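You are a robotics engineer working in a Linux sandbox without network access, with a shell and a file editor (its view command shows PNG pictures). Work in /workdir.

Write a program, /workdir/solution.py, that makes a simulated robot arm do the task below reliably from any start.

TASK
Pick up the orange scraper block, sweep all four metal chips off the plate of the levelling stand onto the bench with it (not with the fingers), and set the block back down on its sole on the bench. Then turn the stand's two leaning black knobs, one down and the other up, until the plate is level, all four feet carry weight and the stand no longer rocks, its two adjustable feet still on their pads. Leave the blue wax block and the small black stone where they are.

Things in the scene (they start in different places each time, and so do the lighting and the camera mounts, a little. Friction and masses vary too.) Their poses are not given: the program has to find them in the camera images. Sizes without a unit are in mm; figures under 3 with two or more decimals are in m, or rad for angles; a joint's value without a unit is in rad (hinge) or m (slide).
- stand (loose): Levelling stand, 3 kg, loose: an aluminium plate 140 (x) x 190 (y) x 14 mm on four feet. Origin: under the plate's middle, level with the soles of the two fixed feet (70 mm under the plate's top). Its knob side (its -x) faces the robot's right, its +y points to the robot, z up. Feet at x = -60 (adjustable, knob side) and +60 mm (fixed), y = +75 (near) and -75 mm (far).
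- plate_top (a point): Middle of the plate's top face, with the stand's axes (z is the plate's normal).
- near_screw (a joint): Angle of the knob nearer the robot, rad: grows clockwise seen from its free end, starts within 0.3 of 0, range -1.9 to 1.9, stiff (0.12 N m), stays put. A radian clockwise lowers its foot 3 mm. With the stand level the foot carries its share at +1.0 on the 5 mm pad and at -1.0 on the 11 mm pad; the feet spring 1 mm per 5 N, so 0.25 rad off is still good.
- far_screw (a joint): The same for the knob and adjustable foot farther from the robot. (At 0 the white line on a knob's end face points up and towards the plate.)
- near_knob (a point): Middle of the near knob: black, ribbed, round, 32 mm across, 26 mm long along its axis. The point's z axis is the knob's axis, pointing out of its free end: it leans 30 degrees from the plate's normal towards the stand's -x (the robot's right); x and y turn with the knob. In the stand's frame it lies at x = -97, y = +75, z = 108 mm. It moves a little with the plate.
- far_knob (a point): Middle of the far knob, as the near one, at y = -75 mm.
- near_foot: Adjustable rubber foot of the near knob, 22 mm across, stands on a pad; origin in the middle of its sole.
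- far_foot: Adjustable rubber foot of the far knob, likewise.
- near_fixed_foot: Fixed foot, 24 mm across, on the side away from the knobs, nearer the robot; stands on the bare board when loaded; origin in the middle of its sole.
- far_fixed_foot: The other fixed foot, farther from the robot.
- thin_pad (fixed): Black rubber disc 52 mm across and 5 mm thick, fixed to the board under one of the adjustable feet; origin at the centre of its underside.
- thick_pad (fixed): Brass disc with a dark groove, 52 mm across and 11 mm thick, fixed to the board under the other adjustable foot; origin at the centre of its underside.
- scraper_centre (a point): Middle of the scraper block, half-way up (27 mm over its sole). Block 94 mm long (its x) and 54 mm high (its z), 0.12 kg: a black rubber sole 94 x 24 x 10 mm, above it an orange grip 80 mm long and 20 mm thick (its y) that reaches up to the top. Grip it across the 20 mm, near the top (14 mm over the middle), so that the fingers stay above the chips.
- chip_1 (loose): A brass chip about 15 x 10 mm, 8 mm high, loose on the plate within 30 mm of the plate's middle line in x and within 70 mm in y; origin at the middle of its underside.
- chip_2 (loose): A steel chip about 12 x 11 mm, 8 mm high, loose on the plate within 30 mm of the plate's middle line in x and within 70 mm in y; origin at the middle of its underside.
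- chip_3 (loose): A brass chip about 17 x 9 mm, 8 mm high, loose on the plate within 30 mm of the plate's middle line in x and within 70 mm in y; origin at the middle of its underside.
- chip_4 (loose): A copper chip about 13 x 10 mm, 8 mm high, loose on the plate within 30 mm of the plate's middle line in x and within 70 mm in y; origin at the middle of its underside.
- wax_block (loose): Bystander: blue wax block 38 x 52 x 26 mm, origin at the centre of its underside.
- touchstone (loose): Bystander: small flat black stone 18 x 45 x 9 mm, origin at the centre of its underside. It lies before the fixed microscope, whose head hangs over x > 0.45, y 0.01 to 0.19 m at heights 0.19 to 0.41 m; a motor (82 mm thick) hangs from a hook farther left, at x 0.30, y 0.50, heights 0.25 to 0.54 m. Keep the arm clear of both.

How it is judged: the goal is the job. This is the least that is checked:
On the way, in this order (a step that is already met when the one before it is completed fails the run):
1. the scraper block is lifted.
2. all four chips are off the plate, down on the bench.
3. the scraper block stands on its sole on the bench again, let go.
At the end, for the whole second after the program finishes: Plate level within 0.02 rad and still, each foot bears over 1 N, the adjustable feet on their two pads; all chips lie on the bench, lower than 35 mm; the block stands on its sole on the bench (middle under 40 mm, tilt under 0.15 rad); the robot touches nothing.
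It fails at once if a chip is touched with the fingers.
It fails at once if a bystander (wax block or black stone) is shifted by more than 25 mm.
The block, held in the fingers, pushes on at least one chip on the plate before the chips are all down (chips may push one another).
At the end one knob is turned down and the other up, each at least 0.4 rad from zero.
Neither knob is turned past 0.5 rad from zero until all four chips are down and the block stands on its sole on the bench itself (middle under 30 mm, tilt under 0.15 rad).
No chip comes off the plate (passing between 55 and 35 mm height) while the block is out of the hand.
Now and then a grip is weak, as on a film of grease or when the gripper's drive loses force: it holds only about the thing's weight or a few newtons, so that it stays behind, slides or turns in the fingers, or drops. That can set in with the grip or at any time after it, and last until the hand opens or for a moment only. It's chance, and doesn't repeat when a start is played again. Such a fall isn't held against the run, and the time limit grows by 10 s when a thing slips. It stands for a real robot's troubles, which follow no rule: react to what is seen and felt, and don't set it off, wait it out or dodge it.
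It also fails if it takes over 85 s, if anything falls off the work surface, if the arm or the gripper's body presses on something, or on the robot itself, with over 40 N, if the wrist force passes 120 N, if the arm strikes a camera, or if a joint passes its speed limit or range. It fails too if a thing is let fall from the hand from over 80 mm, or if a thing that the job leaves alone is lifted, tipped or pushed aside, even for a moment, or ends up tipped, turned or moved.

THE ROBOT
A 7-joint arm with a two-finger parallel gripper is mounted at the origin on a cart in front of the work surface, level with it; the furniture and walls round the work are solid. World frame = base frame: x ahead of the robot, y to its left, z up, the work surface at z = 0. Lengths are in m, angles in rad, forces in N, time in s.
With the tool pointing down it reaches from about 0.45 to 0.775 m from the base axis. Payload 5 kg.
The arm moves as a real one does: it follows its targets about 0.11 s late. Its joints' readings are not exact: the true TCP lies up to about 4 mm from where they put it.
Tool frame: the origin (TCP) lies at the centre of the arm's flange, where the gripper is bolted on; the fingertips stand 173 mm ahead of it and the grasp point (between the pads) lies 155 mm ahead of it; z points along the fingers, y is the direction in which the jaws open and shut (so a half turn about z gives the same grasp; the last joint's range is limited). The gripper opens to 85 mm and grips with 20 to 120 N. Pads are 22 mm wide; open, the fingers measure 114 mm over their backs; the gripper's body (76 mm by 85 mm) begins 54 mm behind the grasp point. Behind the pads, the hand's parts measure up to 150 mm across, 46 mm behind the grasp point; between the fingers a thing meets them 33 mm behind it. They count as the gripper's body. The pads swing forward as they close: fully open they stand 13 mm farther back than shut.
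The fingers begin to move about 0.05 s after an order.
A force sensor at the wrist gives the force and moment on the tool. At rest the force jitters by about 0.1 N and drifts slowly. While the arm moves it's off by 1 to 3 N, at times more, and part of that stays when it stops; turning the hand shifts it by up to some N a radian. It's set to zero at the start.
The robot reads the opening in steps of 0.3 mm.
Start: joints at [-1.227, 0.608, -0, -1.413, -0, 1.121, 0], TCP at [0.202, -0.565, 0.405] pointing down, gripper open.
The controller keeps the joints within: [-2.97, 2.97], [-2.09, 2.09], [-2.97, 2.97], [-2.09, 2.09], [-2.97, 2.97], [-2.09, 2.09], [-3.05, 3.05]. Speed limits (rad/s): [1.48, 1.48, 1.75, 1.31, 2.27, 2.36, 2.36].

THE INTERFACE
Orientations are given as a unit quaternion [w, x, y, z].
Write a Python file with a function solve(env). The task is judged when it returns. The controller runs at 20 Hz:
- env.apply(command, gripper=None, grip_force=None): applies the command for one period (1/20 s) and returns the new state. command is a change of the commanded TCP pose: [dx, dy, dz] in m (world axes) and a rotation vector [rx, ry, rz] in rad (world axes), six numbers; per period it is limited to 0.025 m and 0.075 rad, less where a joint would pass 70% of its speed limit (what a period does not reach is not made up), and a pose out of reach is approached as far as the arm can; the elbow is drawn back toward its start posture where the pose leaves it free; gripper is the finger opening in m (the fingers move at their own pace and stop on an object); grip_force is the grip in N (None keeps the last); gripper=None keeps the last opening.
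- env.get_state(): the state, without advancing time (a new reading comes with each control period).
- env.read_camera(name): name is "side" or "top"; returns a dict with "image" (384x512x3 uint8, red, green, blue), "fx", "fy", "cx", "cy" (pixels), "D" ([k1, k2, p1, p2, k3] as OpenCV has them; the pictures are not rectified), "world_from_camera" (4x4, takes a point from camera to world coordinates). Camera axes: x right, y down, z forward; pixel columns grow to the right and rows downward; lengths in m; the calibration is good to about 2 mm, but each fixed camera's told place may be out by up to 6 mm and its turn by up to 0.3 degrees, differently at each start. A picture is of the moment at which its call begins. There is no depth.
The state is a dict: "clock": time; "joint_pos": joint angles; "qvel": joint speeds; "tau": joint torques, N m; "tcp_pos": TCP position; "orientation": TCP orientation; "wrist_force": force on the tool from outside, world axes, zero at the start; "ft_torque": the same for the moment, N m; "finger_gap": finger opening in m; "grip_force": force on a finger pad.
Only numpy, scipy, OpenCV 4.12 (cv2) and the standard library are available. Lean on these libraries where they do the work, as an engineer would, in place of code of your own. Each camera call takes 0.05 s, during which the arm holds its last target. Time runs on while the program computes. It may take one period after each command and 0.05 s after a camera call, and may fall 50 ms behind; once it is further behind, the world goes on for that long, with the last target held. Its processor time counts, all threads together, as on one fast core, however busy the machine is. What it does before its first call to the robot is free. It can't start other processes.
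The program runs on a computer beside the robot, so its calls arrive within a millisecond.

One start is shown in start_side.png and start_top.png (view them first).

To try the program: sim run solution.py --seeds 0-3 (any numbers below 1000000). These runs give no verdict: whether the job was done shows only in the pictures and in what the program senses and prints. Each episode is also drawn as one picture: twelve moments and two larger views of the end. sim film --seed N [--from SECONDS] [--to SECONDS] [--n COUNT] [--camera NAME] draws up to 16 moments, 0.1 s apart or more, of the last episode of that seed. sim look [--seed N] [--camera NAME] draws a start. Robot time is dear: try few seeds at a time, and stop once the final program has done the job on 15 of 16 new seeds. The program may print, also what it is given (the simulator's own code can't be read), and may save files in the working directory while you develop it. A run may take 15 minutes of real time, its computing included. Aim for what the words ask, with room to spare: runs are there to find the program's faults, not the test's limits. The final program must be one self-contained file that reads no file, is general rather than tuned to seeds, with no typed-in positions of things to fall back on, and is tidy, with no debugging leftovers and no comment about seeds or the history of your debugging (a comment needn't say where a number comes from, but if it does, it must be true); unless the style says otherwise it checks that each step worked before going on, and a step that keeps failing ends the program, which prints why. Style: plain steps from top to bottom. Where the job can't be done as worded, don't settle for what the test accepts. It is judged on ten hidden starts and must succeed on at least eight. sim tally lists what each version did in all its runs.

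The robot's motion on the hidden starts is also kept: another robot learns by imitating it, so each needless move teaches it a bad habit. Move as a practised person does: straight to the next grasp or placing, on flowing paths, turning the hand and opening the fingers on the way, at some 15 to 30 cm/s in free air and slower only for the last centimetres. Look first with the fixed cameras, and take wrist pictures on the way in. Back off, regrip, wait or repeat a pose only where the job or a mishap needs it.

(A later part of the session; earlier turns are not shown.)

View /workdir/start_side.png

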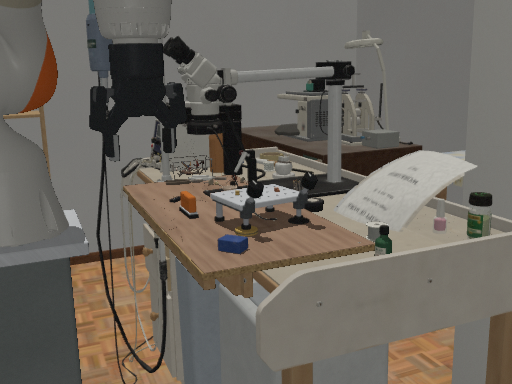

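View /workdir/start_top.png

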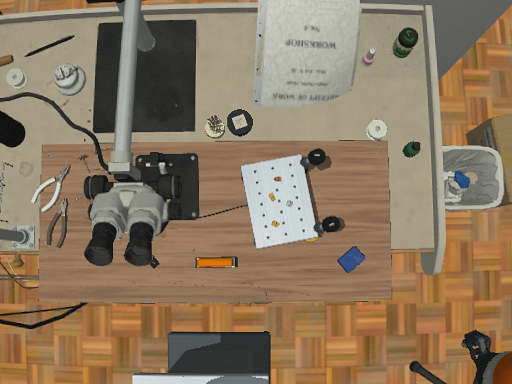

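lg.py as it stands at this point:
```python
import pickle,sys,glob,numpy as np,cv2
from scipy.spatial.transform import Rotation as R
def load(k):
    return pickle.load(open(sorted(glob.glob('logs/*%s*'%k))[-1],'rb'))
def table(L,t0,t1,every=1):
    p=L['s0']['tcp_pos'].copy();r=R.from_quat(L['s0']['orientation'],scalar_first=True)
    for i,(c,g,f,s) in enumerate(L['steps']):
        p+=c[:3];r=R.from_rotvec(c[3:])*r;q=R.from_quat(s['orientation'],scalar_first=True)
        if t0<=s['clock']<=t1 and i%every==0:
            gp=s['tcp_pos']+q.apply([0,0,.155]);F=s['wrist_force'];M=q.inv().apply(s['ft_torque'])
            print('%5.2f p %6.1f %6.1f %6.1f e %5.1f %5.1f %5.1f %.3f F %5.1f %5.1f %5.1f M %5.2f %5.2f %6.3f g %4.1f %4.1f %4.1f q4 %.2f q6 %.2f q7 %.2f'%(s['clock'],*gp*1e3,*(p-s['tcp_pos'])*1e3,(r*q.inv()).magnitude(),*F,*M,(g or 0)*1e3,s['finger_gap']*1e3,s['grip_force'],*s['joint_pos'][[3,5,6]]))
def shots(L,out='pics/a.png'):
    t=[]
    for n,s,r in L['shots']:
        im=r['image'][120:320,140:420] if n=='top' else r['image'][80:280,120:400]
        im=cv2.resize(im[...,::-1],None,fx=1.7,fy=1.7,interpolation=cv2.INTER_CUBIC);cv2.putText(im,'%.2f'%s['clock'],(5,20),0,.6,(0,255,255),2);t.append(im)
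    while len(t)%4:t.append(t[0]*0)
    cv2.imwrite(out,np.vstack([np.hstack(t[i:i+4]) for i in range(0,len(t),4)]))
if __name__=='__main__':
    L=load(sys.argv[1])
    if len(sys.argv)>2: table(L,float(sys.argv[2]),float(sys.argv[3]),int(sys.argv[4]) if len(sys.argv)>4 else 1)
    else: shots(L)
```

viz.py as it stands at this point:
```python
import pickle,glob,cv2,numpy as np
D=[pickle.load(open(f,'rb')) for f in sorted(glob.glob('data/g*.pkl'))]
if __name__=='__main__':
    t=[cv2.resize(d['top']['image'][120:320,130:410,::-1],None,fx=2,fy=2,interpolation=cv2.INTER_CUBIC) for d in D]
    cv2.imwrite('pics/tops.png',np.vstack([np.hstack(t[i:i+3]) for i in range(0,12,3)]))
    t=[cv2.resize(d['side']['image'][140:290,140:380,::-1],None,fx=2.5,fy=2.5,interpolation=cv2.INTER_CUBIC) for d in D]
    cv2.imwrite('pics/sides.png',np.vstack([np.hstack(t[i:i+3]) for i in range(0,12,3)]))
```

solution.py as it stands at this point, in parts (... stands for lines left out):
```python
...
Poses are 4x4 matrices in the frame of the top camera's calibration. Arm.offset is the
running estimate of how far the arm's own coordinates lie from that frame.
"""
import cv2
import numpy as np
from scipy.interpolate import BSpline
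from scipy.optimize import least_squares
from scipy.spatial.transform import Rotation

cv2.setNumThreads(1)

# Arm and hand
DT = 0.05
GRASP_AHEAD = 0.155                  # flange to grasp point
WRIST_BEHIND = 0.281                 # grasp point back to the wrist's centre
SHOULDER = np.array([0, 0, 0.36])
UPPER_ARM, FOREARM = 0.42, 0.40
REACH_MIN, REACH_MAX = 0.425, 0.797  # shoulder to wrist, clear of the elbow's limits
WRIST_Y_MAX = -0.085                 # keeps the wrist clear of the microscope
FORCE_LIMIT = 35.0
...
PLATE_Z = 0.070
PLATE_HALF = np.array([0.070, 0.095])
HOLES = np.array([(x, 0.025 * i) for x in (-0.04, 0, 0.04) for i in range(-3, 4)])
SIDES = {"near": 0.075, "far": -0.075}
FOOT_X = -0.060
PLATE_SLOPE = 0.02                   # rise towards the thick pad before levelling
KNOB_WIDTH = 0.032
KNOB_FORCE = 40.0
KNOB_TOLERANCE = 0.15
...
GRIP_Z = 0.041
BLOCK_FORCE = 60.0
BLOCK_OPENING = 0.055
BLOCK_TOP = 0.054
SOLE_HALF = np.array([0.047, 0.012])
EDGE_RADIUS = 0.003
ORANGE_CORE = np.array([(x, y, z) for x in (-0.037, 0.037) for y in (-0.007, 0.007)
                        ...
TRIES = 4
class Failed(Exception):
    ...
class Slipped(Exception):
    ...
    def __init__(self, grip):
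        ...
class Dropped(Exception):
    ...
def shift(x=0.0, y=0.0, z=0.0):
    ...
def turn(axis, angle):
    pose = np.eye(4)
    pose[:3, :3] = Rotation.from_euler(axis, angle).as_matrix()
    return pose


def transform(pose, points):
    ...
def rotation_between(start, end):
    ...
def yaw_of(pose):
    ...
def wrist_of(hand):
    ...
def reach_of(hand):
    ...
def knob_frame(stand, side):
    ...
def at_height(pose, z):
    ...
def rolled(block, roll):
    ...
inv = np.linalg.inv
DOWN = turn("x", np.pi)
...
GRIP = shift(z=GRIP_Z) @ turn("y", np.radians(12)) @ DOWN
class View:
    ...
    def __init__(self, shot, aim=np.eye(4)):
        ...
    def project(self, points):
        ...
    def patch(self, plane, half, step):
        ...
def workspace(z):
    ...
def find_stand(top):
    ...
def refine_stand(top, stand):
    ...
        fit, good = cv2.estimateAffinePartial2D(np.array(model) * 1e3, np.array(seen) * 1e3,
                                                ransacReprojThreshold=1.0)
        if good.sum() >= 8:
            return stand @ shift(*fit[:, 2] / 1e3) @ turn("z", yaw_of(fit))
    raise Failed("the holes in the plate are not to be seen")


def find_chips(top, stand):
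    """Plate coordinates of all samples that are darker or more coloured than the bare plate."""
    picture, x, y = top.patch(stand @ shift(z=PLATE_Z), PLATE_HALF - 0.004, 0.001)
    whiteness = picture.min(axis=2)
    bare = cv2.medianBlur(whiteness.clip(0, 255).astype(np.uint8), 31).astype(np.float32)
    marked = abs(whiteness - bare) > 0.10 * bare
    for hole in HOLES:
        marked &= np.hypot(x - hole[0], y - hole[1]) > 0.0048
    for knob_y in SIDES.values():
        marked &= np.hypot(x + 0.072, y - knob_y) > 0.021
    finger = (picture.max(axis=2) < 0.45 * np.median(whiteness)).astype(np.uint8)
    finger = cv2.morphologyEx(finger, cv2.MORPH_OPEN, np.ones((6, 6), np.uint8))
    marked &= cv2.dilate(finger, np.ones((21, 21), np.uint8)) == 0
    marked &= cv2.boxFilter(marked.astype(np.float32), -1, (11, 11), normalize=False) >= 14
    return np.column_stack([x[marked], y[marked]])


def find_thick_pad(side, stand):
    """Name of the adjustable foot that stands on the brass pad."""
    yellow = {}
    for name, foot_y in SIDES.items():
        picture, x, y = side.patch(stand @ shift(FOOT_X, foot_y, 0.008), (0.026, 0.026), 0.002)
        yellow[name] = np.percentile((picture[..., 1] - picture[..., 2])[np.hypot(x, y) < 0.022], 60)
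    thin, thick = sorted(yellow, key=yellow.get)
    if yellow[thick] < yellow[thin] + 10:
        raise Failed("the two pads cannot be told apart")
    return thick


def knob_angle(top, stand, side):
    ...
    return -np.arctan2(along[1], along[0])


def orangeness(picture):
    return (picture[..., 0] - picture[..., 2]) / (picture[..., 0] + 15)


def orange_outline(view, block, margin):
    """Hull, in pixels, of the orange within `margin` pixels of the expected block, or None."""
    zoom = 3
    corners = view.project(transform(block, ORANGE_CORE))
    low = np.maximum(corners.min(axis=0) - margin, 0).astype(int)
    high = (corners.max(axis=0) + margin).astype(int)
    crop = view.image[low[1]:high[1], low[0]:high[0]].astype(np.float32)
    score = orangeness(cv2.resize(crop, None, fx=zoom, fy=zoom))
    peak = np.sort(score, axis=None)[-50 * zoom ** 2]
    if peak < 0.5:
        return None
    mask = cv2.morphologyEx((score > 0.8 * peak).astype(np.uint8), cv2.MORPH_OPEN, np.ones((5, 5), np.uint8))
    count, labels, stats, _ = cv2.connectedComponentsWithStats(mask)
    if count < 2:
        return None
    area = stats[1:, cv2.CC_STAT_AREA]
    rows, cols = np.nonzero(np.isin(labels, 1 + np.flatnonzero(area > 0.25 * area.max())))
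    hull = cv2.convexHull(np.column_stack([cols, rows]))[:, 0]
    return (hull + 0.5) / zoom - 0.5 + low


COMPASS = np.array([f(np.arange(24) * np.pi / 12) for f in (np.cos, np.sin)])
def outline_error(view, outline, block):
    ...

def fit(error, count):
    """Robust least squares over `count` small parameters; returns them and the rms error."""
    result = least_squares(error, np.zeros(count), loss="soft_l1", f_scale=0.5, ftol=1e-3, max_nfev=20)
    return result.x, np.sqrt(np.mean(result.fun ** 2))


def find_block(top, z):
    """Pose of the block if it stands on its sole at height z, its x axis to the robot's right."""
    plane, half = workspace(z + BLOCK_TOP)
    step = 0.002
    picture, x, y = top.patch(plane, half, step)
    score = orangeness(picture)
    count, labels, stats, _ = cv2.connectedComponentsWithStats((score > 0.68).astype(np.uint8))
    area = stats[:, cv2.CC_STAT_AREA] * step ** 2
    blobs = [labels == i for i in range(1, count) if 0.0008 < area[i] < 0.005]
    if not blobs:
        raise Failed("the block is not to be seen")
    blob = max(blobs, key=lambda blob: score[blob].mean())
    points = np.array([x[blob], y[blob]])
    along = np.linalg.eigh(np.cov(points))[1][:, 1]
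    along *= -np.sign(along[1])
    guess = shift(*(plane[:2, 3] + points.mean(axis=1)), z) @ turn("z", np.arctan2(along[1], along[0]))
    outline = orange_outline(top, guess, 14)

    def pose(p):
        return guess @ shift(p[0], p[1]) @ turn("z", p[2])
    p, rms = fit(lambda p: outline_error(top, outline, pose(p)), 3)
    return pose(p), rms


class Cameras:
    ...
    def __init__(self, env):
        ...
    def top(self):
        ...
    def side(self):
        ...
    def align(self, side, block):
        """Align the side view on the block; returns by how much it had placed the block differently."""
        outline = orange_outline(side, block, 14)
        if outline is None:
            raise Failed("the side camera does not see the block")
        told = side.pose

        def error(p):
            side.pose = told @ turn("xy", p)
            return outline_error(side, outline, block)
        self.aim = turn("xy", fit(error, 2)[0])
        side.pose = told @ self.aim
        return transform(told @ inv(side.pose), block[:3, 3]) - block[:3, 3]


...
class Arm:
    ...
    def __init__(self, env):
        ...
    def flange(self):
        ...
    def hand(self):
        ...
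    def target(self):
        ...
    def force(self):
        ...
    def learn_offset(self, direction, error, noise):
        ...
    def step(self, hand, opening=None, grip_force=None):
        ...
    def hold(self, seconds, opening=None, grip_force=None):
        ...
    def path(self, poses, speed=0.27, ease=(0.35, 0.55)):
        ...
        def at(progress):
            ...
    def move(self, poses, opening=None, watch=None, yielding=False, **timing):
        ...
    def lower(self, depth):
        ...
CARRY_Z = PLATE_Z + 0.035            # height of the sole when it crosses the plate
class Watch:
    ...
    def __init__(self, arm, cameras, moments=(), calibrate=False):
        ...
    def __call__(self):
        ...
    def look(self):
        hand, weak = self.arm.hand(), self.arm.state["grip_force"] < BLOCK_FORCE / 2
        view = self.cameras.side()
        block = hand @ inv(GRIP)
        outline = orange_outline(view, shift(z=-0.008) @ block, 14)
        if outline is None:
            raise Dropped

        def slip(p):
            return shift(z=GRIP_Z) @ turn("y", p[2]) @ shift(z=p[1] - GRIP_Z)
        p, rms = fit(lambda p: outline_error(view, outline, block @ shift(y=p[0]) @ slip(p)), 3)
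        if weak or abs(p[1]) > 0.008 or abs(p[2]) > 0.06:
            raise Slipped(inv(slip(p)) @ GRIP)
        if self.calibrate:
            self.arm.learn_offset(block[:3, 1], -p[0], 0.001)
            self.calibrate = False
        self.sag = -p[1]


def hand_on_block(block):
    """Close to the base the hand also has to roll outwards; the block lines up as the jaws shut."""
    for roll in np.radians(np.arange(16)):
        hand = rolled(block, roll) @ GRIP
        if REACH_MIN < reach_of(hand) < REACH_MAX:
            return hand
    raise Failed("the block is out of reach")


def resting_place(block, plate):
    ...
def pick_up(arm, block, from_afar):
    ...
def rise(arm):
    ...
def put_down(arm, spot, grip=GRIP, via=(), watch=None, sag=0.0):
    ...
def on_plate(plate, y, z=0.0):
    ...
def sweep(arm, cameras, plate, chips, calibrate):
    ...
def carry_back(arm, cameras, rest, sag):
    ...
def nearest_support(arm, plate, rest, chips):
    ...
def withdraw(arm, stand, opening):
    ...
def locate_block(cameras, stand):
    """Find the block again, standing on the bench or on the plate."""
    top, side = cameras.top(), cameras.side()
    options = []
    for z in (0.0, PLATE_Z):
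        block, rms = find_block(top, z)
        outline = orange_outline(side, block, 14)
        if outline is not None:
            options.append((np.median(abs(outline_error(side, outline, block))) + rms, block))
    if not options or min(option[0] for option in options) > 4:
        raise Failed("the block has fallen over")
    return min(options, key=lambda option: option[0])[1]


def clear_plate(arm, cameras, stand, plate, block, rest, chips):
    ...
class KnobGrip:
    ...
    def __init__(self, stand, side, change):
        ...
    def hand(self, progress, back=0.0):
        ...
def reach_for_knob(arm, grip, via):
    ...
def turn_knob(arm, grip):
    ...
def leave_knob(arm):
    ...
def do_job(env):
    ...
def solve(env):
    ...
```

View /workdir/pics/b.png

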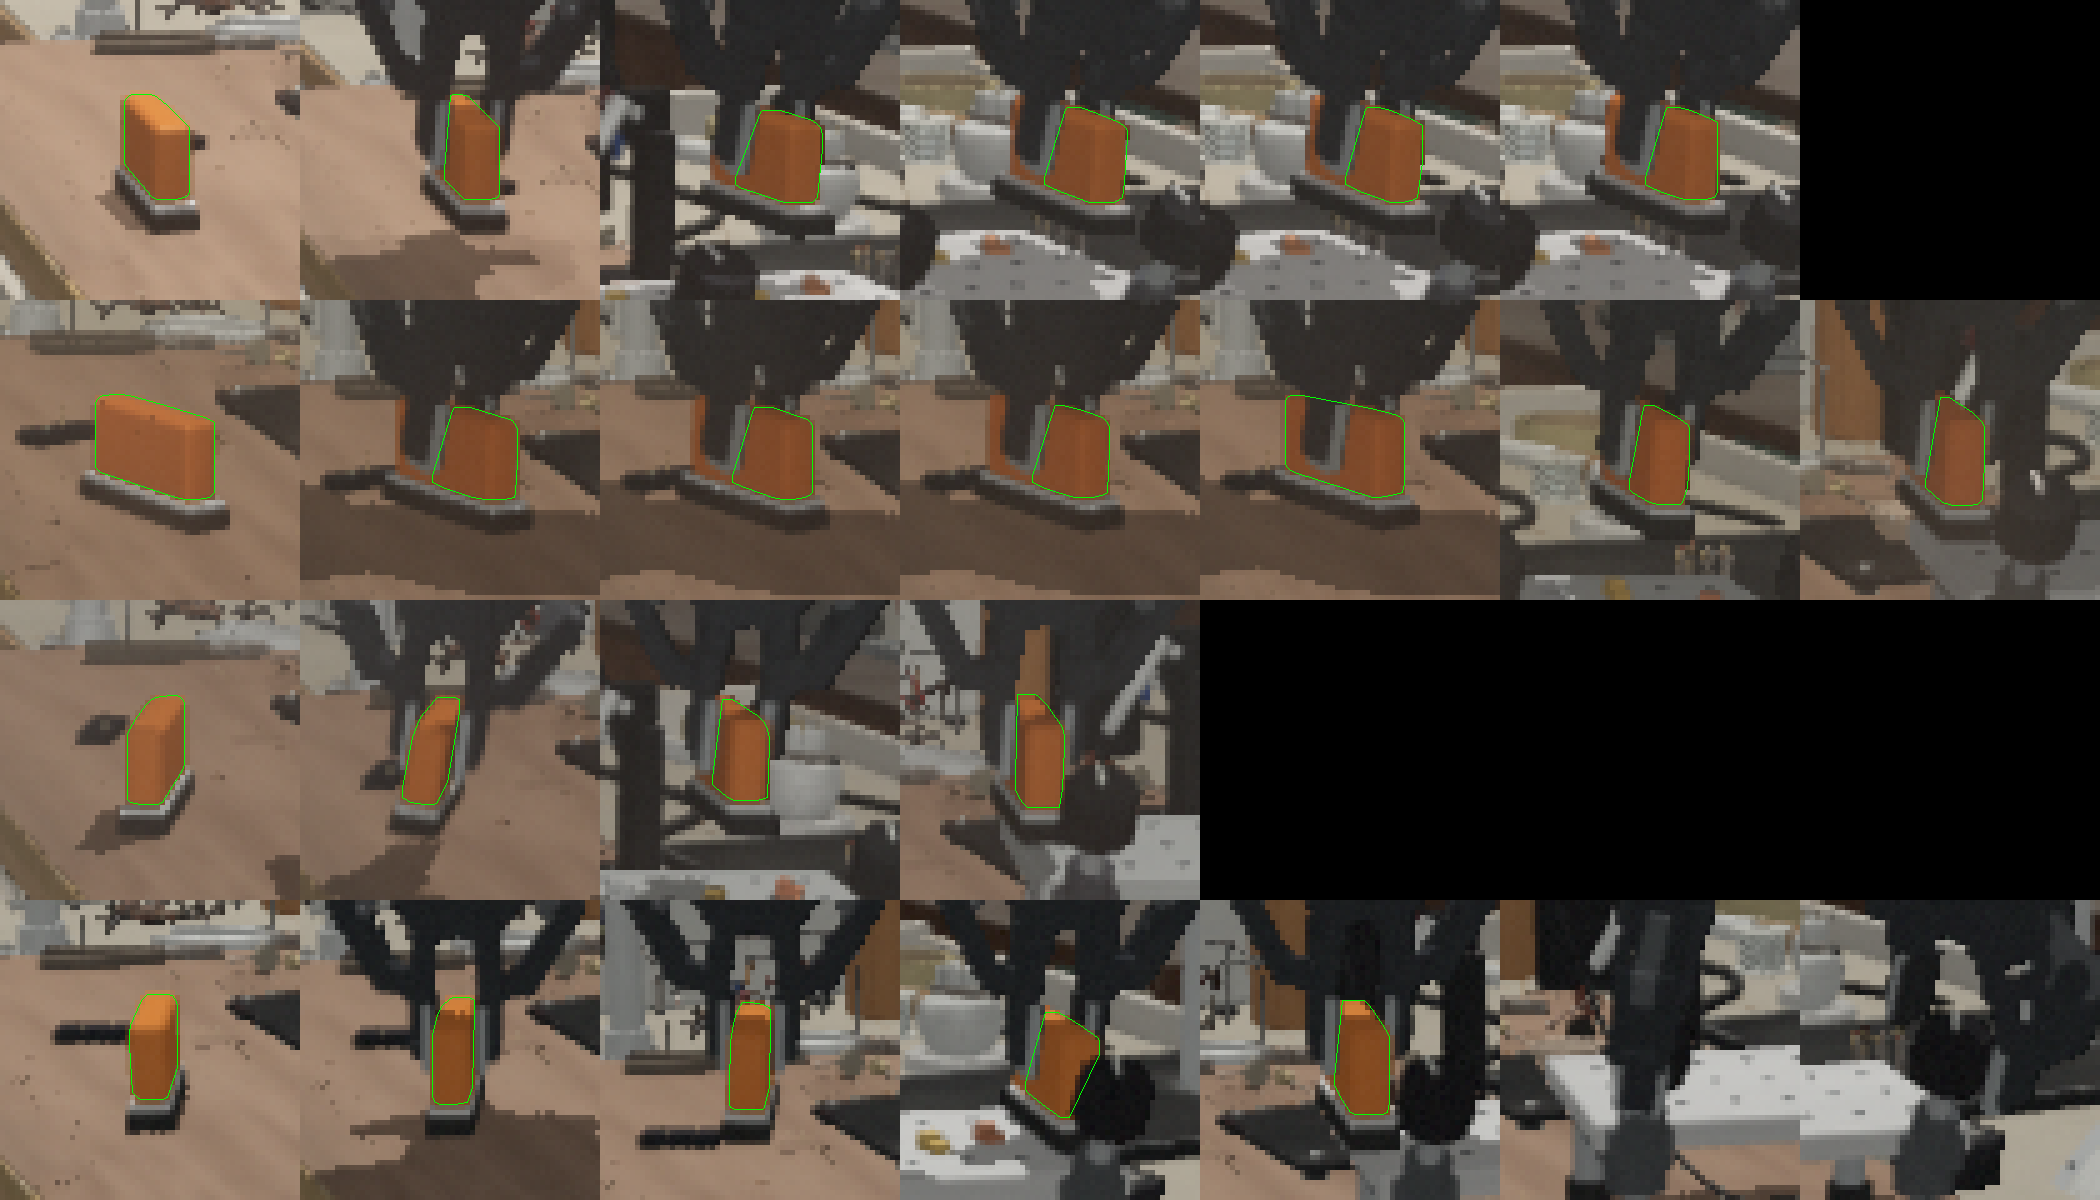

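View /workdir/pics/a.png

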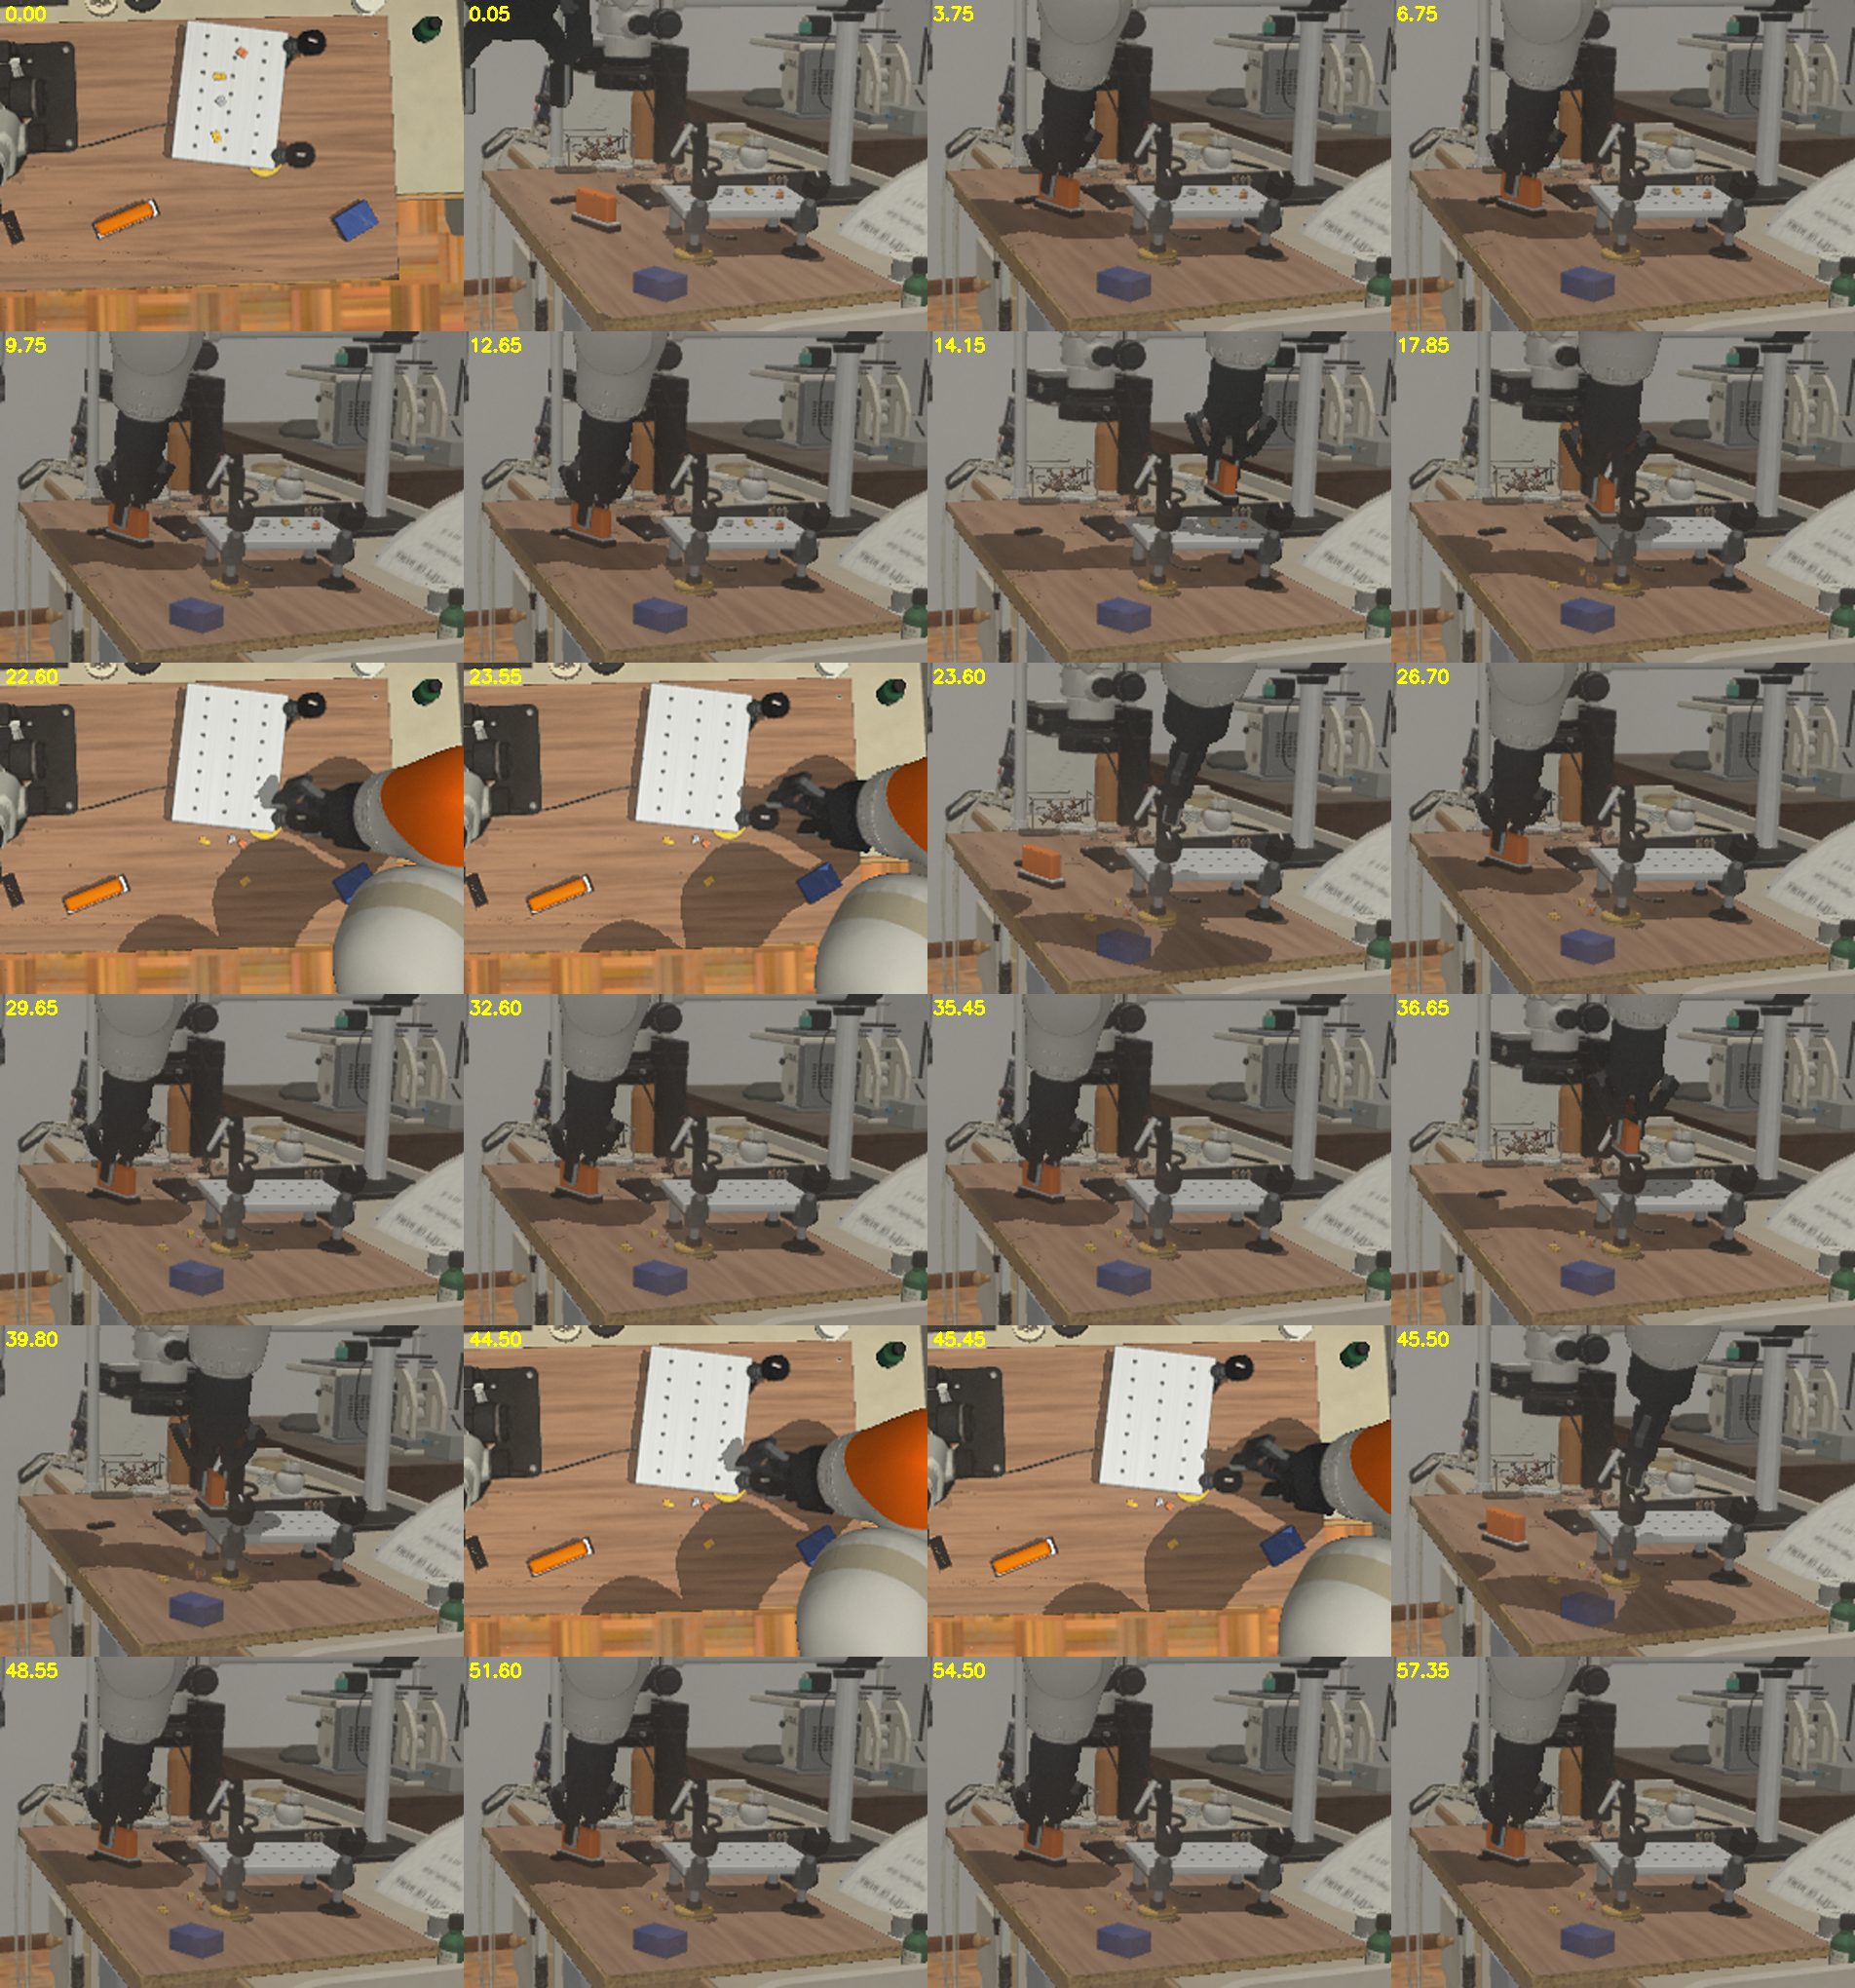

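```bash
cd /workdir; cat > edit2.py <<'E'
s=open('solution.py').read()
def sub(a,b):
    global s
    assert s.count(a)==1,(s.count(a),a)
    s=s.replace(a,b)
def between(a,b,new):
    global s
    i=s.index(a);j=s.index(b,i);s=s[:i]+new+s[j:]
sub("from scipy.spatial.transform","from scipy.spatial import ConvexHull\nfrom scipy.spatial.transform")
sub("TRIES = 4\n","""FINGER = np.array([(x, y, z) for x in (-0.012, 0.012) for y in (0.010, 0.026) for z in (-0.05, 0.019)])

TRIES = 4
""")
between("def find_chips","def find_thick_pad",'''def find_chips(top, stand):
    """Plate coordinates of the samples that show a chip.

    Brass and copper are told by colour. Steel only differs in brightness, as do shadows and
    fingers, but those reach in over the plate's rim.
    """
    picture, x, y = top.patch(stand @ shift(z=PLATE_Z), PLATE_HALF - 0.004, 0.001)
    bright, tint = picture.max(axis=2), orangeness(picture)
    bare = np.median(bright)
    coloured = (tint > np.median(tint) + 0.25) & (bright > 0.5 * bare)
    odd = abs(bright - bare) > 0.10 * bare
    labels = cv2.connectedComponents(odd.astype(np.uint8))[1]
    rim = np.r_[labels[0], labels[-1], labels[:, 0], labels[:, -1]]
    odd &= cv2.dilate(np.isin(labels, rim[rim > 0]).astype(np.uint8), np.ones((11, 11), np.uint8)) == 0
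    for hole in HOLES:
        odd &= np.hypot(x - hole[0], y - hole[1]) > 0.0048
    marked = odd | coloured
    marked &= cv2.boxFilter(marked.astype(np.float32), -1, (11, 11), normalize=False) >= 14
    return np.column_stack([x[marked], y[marked]])


''')
between("def orange_outline","def fit(",'''def orange_outline(view, block, margin=14):
    """Contour pixels of the largest orange patch within `margin` pixels of a block, or None."""
    zoom = 3
    corners = view.project(transform(block, ORANGE_CORE))
    low = np.maximum(corners.min(axis=0) - margin, 0).astype(int)
    high = (corners.max(axis=0) + margin).astype(int)
    crop = view.image[low[1]:high[1], low[0]:high[0]].astype(np.float32)
    score = orangeness(cv2.resize(crop, None, fx=zoom, fy=zoom))
    peak = np.sort(score, axis=None)[-50 * zoom ** 2]
    mask = cv2.morphologyEx((score > 0.8 * peak).astype(np.uint8), cv2.MORPH_OPEN, np.ones((4, 4), np.uint8))
    contours = cv2.findContours(mask, cv2.RETR_EXTERNAL, cv2.CHAIN_APPROX_NONE)[0]
    if peak < 0.5 or not contours:
        return None
    return (max(contours, key=cv2.contourArea)[::2, 0] + 0.5) / zoom - 0.5 + low


def pixels_outside(view, pixels, corners):
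    """Signed distance of pixels from the silhouette of a convex body."""
    edges = ConvexHull(view.project(corners)).equations
    return (pixels @ edges[:, :2].T + edges[:, 2]).max(axis=1)


def outline_error(view, outline, block):
    """How far, in pixels, the outline lies outside the block's orange grip."""
    rim = EDGE_RADIUS * view.focal[0] / np.linalg.norm(block[:3, 3] - view.pose[:3, 3])
    error = pixels_outside(view, outline, transform(block, ORANGE_CORE)) - rim
    return error - np.clip(np.median(error), -0.6, 0.6)


def slip_in_hand(view, hand):
    """The held block as seen: (shift of hand and block along the jaws, slide, turn), or None."""
    block = hand @ inv(GRIP)
    outline = orange_outline(view, shift(z=-0.008) @ block)
    if outline is None:
        return None
    seen, p = outline, np.zeros(3)
    for margin in (2.5, 1.5, 1.5):
        for sign in (1, -1):
            finger = transform(block @ shift(y=p[0]) @ GRIP, FINGER * [1, sign, 1])
            if sign * hand[:3, 1] @ (view.pose[:3, 3] - hand[:3, 3]) > 0:
                seen = outline[pixels_outside(view, outline, finger) > margin]
        if len(seen) < 15:
            return None
        p, _ = fit(lambda q: outline_error(view, seen, block @ shift(y=q[0]) @ slipped_by(q[1], q[2])), p)
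    return p


def slipped_by(slide, angle):
    return shift(z=GRIP_Z) @ turn("y", angle) @ shift(z=slide - GRIP_Z)


''')
between("def fit(","def find_block",'''def fit(error, start):
    """Robust least squares; returns the parameters and the rms error."""
    result = least_squares(error, start, loss="soft_l1", f_scale=0.4, x_scale="jac", ftol=1e-2, max_nfev=12)
    return result.x, np.sqrt(np.mean(result.fun ** 2))


''')
sub("orange_outline(top, guess, 14)","orange_outline(top, guess)")
sub("pose(p)), 3)","pose(p)), np.zeros(3))")
sub("fit(error, 2)","fit(error, np.zeros(2))")
s=s.replace("orange_outline(side, block, 14)","orange_outline(side, block)")
sub('''    pose[:3, :3] = Rotation.from_euler(axis, angle).as_matrix()
''','''    pose[:3, :3] = cv2.Rodrigues(np.eye(3)["xyz".index(axis)] * angle)[0]
''')
sub('side.pose = told @ turn("xy", p)','side.pose = told @ aim(p)')
sub('''        def error(p):
            side''','''        def aim(p):
            return turn("x", p[0]) @ turn("y", p[1])

        def error(p):
            side''')
sub('turn("xy", fit(error, np.zeros(2))[0])','aim(fit(error, np.zeros(2))[0])')
between("        view = self.cameras.side()\n        block = hand","def hand_on_block",'''        seen = slip_in_hand(self.cameras.side(), hand)
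        if seen is None:
            raise Dropped
        sideways, slide, angle = seen
        if weak or abs(slide) > 0.008 or abs(angle) > 0.06:
            raise Slipped(inv(slipped_by(slide, angle)) @ GRIP)
        if self.calibrate:
            self.arm.learn_offset(hand[:3, 1], sideways, 0.001)
            self.calibrate = False


''')
open('solution.py','w').write(s)
E
python3 edit2.py
cat > t2.py <<'E'
from lg import *
from solution import *
import time
from viz import D
for d in D:
    top=View(d['top']);st=find_stand(top);b,r=find_block(top,0);c=Cameras(None);sd=View(d['side']);dx=c.align(sd,b)
    ch=find_chips(top,st);print(b[:2,3].round(4),round(r,2),dx.round(4),outline_error(sd,orange_outline(sd,b),b).std().round(2),len(ch),ch.min(0),ch.max(0))
for k in sys.argv[1:]:
    L=load(k);top=View(L['shots'][0][2]);side=View(L['shots'][1][2]);c=Cameras(None)
    b,_=find_block(top,0);off=np.array([c.align(side,b)[0]/2,0,0]);stand=find_stand(top)
    for n,st,r in L['shots'][2:14]:
        if n=='top': print(k,st['clock'],'chips',len(find_chips(View(r),stand)));continue
        if not .015<st['finger_gap']<.025: continue
        v=View(r,c.aim);T=shift(*st['tcp_pos']-off);T[:3,:3]=Rotation.from_quat(st['orientation'],scalar_first=True).as_matrix()
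        t=time.process_time();p=slip_in_hand(v,T@shift(z=.155));print(k,round(st['clock'],2),None if p is None else (p*1e3).round(1),round(time.process_time()-t,3))
E
python3 t2.py 9edb 29a8 7de3 fc3a; python3 lg.py 7de3 0 22 | awk '{print $1,$7,$8,$9,$10,$(NF-4),$(NF-2),$NF}' | awk 'NR%8==0' | column -c 200
```

```text
[ 0.4173 -0.0403] 0.31 [-0.0028  0.0001 -0.0028] 0.18 729 [-0.032 -0.053] [0.009 0.067]
[ 0.4243 -0.0423] 0.26 [ 0.0109 -0.0048 -0.0059] 0.21 764 [-0.017 -0.062] [0.022 0.06 ]
[ 0.3938 -0.0632] 0.31 [-0.0036  0.0016  0.0026] 0.21 827 [-0.011 -0.064] [0.029 0.062]
[ 0.4166 -0.0619] 0.26 [ 0.0021 -0.002  -0.0049] 0.18 705 [-0.005 -0.063] [0.031 0.066]
[ 0.3897 -0.0464] 0.3 [ 0.005  -0.0019 -0.0021] 0.19 708 [-0.009 -0.062] [0.031 0.071]
[ 0.385  -0.0395] 0.33 [-0.0019  0.0013  0.0032] 0.2 666 [-0.021 -0.068] [0.032 0.069]
[ 0.4043 -0.0482] 0.27 [ 0.0038 -0.0003  0.0025] 0.14 654 [-0.028 -0.068] [0.031 0.069]
[ 0.4087 -0.0509] 0.23 [-0.0049  0.0012 -0.0006] 0.15 769 [-0.024 -0.062] [0.023 0.063]
[ 0.4039 -0.047 ] 0.31 [ 0.0045 -0.0023 -0.0039] 0.19 712 [-0.024 -0.064] [0.012 0.069]
[ 0.3959 -0.0538] 0.3 [-0.011   0.0023 -0.0015] 0.11 744 [ 0.003 -0.059] [0.027 0.071]
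[ 0.4156 -0.0649] 0.26 [-0.0013  0.0013  0.0034] 0.14 753 [-0.017 -0.065] [0.027 0.068]
[ 0.3818 -0.0531] 0.24 [ 0.0073 -0.0006  0.0047] 0.16 807 [-0.025 -0.066] [0.011 0.059]
9edb 3.75 [-1.8 -1.4 12.8] 0.011
9edb 5.2 [-1.  -1.7 26.1] 0.01
9edb 8.25 [-1.4 -1.5 44.8] 0.01
9edb 11.4 [-2.9 -0.8 58.8] 0.011
9edb 14.55 [-5.  -0.8 15.2] 0.011
29a8 3.75 [-1.6 -0.9  8. ] 0.01
29a8 6.75 [-4.1 -0.  10.3] 0.011
29a8 9.75 [-6.9  0.9  5.8] 0.01
29a8 12.65 [ -9.6   0.5 -47.4] 0.016
29a8 14.15 [-6.6 -0.9  1.5] 0.014
29a8 17.85 [ -6.4  -0.6 -23.1] 0.011
29a8 22.6 chips 0
29a8 23.55 chips 0
29a8 26.7 [-2.1 -1.   0.6] 0.01
29a8 29.65 [-4.  -0.4  1.3] 0.009
29a8 32.6 [-6.3  0.3 -7.7] 0.012
7de3 3.75 [-6.9 -2.9  9.9] 0.016
7de3 5.1 [ -9.3  -1.3 -21.5] 0.013
7de3 8.7 [-7.2 -0.6 26.6] 0.009
7de3 13.1 chips 0
7de3 20.75 chips 0
fc3a 3.7 [-2.2 -0.6 42.3] 0.011
fc3a 4.25 [-2.1 -4.6 71.2] 0.01
fc3a 7.05 [-5.5 -4.  76.8] 0.014
fc3a 9.55 [-1.9 -5.5 77.8] 0.011
fc3a 9.6 chips 7586
fc3a 13.75 chips 0
fc3a 18.65 chips 0
fc3a 23.15 chips 0
bash: column: command not found
```

```bash
cd /workdir; python3 - <<'E'
s=open('solution.py').read()
i=s.index('    seen, p = outline, np.zeros(3)');j=s.index('def slipped_by')
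s=s[:i]+'''    towards = np.sign(hand[:3, 1] @ (view.pose[:3, 3] - hand[:3, 3]))

    def error(p):
        pose = block @ shift(p[3], p[0]) @ slipped_by(p[1], p[2])
        return np.r_[outline_error(view, seen, pose), p[3] / 0.006]
    p = np.zeros(4)
    for margin in (2.5, 1.5, 1.5):
        finger = transform(block @ shift(y=p[0]) @ GRIP, FINGER * [1, towards, 1])
        seen = outline[pixels_outside(view, outline, finger) > margin]
        if len(seen) < 15:
            return None
        p, _ = fit(error, p)
    print(round(p[3]*1e3,1),round(_,2),end=' ')
    return p[:3]


'''+s[j:]
open('solution.py','w').write(s)
E
python3 t2.py 9edb 29a8 7de3 fc3a | tail -n +13;python3 lg.py 7de3 0 22 | awk 'NR%6==0{printf "%s e %s %s %s | ",$1,$7,$8,$9}'; python3 lg.py 7de3 2 3.2
```

```text
-0.0 0.18 9edb 3.75 [-1.8 -1.5 12.8] 0.013
-0.0 0.2 9edb 5.2 [-1.  -1.7 26.1] 0.012
0.0 0.23 9edb 8.25 [-1.4 -1.5 44.8] 0.012
0.0 0.18 9edb 11.4 [-2.9 -0.7 58.8] 0.012
0.0 0.22 9edb 14.55 [-5.  -0.8 15.2] 0.012
0.1 0.16 29a8 3.75 [-1.6 -1.   7.7] 0.014
-0.1 0.15 29a8 6.75 [-4.1 -0.  10.4] 0.013
-0.3 0.16 29a8 9.75 [-6.7  0.9  5.9] 0.013
-0.5 0.19 29a8 12.65 [ -9.1   0.9 -30.7] 0.02
-0.3 0.18 29a8 14.15 [-6.5 -1.   3.4] 0.017
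-0.3 0.49 29a8 17.85 [ -6.4  -0.5 -18.1] 0.015
29a8 22.6 chips 0
29a8 23.55 chips 0
-0.0 0.13 29a8 26.7 [-2.1 -1.   0.6] 0.013
0.0 0.15 29a8 29.65 [-4.  -0.4  1.3] 0.012
-0.0 0.12 29a8 32.6 [-6.3  0.3 -7.7] 0.016
-0.4 0.26 7de3 3.75 [-7.  -3.   9.1] 0.024
-0.6 0.23 7de3 5.1 [ -9.2  -1.4 -21.2] 0.018
-1.1 0.2 7de3 8.7 [-7.1 -0.8 27.4] 0.012
7de3 13.1 chips 0
7de3 20.75 chips 0
-0.0 0.15 fc3a 3.7 [-2.2 -0.6 42.3] 0.014
-0.2 0.14 fc3a 4.25 [-2.1 -4.7 71.3] 0.014
-0.6 1.28 fc3a 7.05 [-5.3 -4.  84.3] 0.018
-0.4 0.21 fc3a 9.55 [-1.8 -5.5 78. ] 0.014
fc3a 9.6 chips 7586
fc3a 13.75 chips 0
fc3a 18.65 chips 0
fc3a 23.15 chips 0
0.40 e 7.7 15.2 -2.9 | 0.70 e 10.7 22.5 -4.4 | 1.00 e 10.4 23.0 -4.6 | 1.30 e 10.0 23.4 -4.8 | 1.60 e 9.4 23.9 -4.9 | 1.90 e 8.5 24.6 -5.0 | 2.20 e 7.9 23.8 -9.2 | 2.50 e 2.0 7.1 -25.5 | 2.80 e -0.1 0.1 -13.7 | 3.10 e 0.0 -0.0 -0.4 | 3.40 e -0.3 0.2 -0.3 | 3.70 e 0.1 0.0 19.4 | 4.05 e 12.7 -8.9 18.2 | 4.35 e 18.1 -12.8 0.3 | 4.65 e 17.7 -12.5 -0.3 | 4.95 e 16.5 -11.5 -0.4 | 5.30 e 12.8 -8.9 -2.5 | 5.60 e 0.2 -0.2 -6.4 | 5.90 e 0.0 -0.0 -1.0 | 6.20 e 0.0 0.0 -1.1 | 6.50 e -1.5 -0.7 1.0 | 6.80 e -13.4 2.7 -0.1 | 7.10 e -13.8 2.8 -0.1 | 7.40 e -13.4 2.7 -0.1 | 7.70 e -9.9 2.0 -0.1 | 8.00 e -4.9 1.0 -0.2 | 8.30 e -1.0 0.3 -0.3 | 8.60 e -0.6 2.7 8.9 | 8.95 e -5.4 21.4 3.2 | 9.25 e -5.7 22.4 -4.1 | 9.55 e -0.8 2.2 -23.8 | 9.85 e 0.0 0.0 -6.7 | 10.15 e 0.0 -0.0 -1.1 | 10.45 e 0.0 0.0 -1.0 | 10.75 e -0.0 -0.0 0.1 | 11.05 e 0.0 -0.0 5.4 | 11.35 e -0.2 0.1 27.4 | 11.65 e -0.4 -27.3 11.6 | 11.95 e 0.2 -30.5 0.5 | 12.25 e 0.9 -28.6 -2.7 | 12.55 e 1.9 -24.9 -6.7 | 12.85 e 1.7 7.4 -14.4 | 13.20 e 0.0 0.2 -0.3 | 13.50 e 0.0 0.0 -0.0 | 13.80 e -0.0 0.0 -0.0 | 14.10 e 0.1 0.2 -0.0 | 14.40 e 0.0 0.1 -0.0 | 14.70 e 0.0 0.0 0.0 | 15.00 e 0.0 -0.1 0.1 | 15.30 e 0.1 -0.1 0.1 | 15.60 e 0.2 -0.1 0.1 | 15.90 e -0.0 -0.2 0.4 | 16.20 e -1.9 -11.5 20.2 | 16.50 e 19.3 -5.5 3.5 | 16.80 e 18.9 -3.0 -0.8 | 17.10 e 9.2 8.8 -17.9 | 17.40 e 0.7 3.3 -5.8 | 17.70 e 0.0 0.0 -0.1 | 18.00 e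 -0.0 -0.0 -0.0 | 18.30 e -0.0 0.2 -0.2 | 18.60 e -0.0 0.1 -0.1 | 18.90 e -0.0 0.1 -0.1 | 19.20 e 0.0 0.1 -0.1 | 19.50 e 0.0 0.1 -0.0 | 19.80 e -0.0 -0.2 0.4 | 20.10 e -2.1 -10.5 18.6 | 20.40 e -13.7 -15.0 5.9 | 20.70 e -2.6 -2.6 0.6 |  2.00 p  352.3 -175.5  181.0 e   8.3  24.5  -5.7 0.034 F   0.0  -0.5   0.2 M  0.13  0.20  0.008 g 65.5 66.0  0.0 q4 -1.99 q6 0.92 q7 1.20
 2.05 p  356.5 -163.0  178.4 e   8.2  24.5  -6.4 0.034 F  -0.3  -0.2   0.1 M  0.12  0.17  0.006 g 65.0 65.6  0.0 q4 -2.00 q6 0.91 q7 1.23
 2.10 p  360.6 -150.6  175.6 e   8.1  24.3  -7.1 0.033 F  -0.1  -0.2   1.5 M  0.15  0.19 -0.003 g 64.5 64.9  0.0 q4 -2.01 q6 0.90 q7 1.27
 2.15 p  364.7 -138.2  172.4 e   8.0  24.1  -8.0 0.033 F   0.5  -0.3  -0.2 M  0.13  0.20  0.000 g 63.9 64.6  0.0 q4 -2.01 q6 0.89 q7 1.30
 2.20 p  368.7 -126.0  168.8 e   7.9  23.8  -9.2 0.033 F   0.1  -0.4  -0.5 M  0.14  0.20  0.001 g 63.4 63.9  0.0 q4 -2.02 q6 0.87 q7 1.34
 2.25 p  372.7 -113.9  164.7 e   7.7  23.3 -10.6 0.032 F  -0.5  -0.4   1.0 M  0.16  0.18  0.010 g 62.9 63.5  0.0 q4 -2.02 q6 0.86 q7 1.37
 2.30 p  376.7 -102.0  159.9 e   7.4  22.5 -12.6 0.031 F   0.1  -0.9   1.3 M  0.16  0.18 -0.004 g 62.4 62.8  0.0 q4 -2.03 q6 0.84 q7 1.40
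 2.35 p  380.5  -90.5  154.2 e   6.9  21.1 -15.2 0.029 F   0.9  -0.1   0.6 M  0.15  0.17 -0.003 g 61.8 62.5  0.0 q4 -2.03 q6 0.82 q7 1.43
 2.40 p  384.1  -79.7  147.3 e   5.9  18.5 -18.7 0.026 F   0.5  -0.3   1.8 M  0.15  0.14 -0.001 g 61.3 61.8  0.0 q4 -2.04 q6 0.80 q7 1.46
 2.45 p  387.3  -70.1  138.8 e   4.2  13.6 -22.7 0.019 F   0.7   1.1   2.4 M  0.14  0.09  0.005 g 60.8 61.4  0.0 q4 -2.04 q6 0.78 q7 1.48
 2.50 p  389.7  -62.8  128.5 e   2.0   7.1 -25.5 0.011 F   0.6   2.0   2.2 M  0.14  0.05  0.004 g 60.3 60.7  0.0 q4 -2.04 q6 0.75 q7 1.49
 2.55 p  391.1  -58.5  116.7 e   0.6   3.1 -26.2 0.006 F   0.6   1.6   1.4 M  0.15  0.11 -0.007 g 59.7 60.4  0.0 q4 -2.05 q6 0.72 q7 1.50
 2.60 p  391.7  -56.6  104.4 e   0.0   1.3 -25.3 0.003 F  -0.2   1.0   0.4 M  0.19  0.18  0.008 g 59.2 59.7  0.0 q4 -2.05 q6 0.69 q7 1.49
 2.65 p  391.8  -55.8   92.2 e  -0.1   0.6 -23.2 0.001 F   0.6   0.0  -0.6 M  0.18  0.20 -0.003 g 58.7 59.3  0.0 q4 -2.05 q6 0.66 q7 1.49
 2.70 p  391.8  -55.5   81.0 e  -0.2   0.3 -20.4 0.001 F   0.1   0.0  -0.6 M  0.18  0.23  0.010 g 58.2 58.6  0.0 q4 -2.05 q6 0.64 q7 1.48
 2.75 p  391.8  -55.4   71.0 e  -0.1   0.1 -17.2 0.000 F  -0.3  -0.0  -1.2 M  0.18  0.24 -0.003 g 57.6 58.3  0.0 q4 -2.05 q6 0.61 q7 1.48
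 2.80 p  391.7  -55.3   62.5 e  -0.1   0.1 -13.7 0.000 F   1.1  -1.2  -0.9 M  0.18  0.24 -0.001 g 57.1 57.6  0.0 q4 -2.05 q6 0.59 q7 1.47
 2.85 p  391.6  -55.3   55.7 e  -0.0   0.0 -10.2 0.000 F  -0.1  -0.4  -1.0 M  0.18  0.25 -0.005 g 56.6 57.2  0.0 q4 -2.04 q6 0.58 q7 1.47
 2.90 p  391.6  -55.3   50.5 e   0.0   0.0  -7.0 0.001 F  -0.2  -0.0  -0.9 M  0.19  0.24 -0.002 g 56.1 56.5  0.0 q4 -2.04 q6 0.57 q7 1.47
 2.95 p  391.6  -55.2   46.9 e   0.0   0.0  -4.3 0.001 F  -0.2  -0.2  -0.7 M  0.18  0.23  0.005 g 55.5 56.2  0.0 q4 -2.04 q6 0.56 q7 1.46
 3.00 p  391.6  -55.2   44.6 e   0.0  -0.0  -2.2 0.000 F  -0.1   0.1  -0.7 M  0.18  0.23 -0.001 g 55.0 55.5  0.0 q4 -2.04 q6 0.56 q7 1.46
 3.05 p  391.6  -55.3   43.4 e   0.0  -0.0  -1.0 0.000 F  -0.2  -0.1  -0.4 M  0.18  0.23 -0.001 g  0.0 55.1  0.0 q4 -2.04 q6 0.55 q7 1.46
 3.10 p  391.6  -55.2   42.8 e   0.0  -0.0  -0.4 0.000 F  -0.2  -0.2  -0.4 M  0.16  0.22 -0.004 g  0.0 49.2  0.0 q4 -2.04 q6 0.55 q7 1.46
 3.15 p  391.7  -55.3   42.5 e   0.0   0.0  -0.2 0.000 F  -0.2  -0.1  -0.2 M  0.20  0.23 -0.011 g  0.0 41.9  0.0 q4 -2.04 q6 0.55 q7 1.46
 3.20 p  391.7  -55.3   42.4 e   0.0   0.0  -0.1 0.000 F  -0.2  -0.1  -0.1 M  0.18  0.23 -0.008 g  0.0 34.2  0.0 q4 -2.04 q6 0.55 q7 1.46
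```

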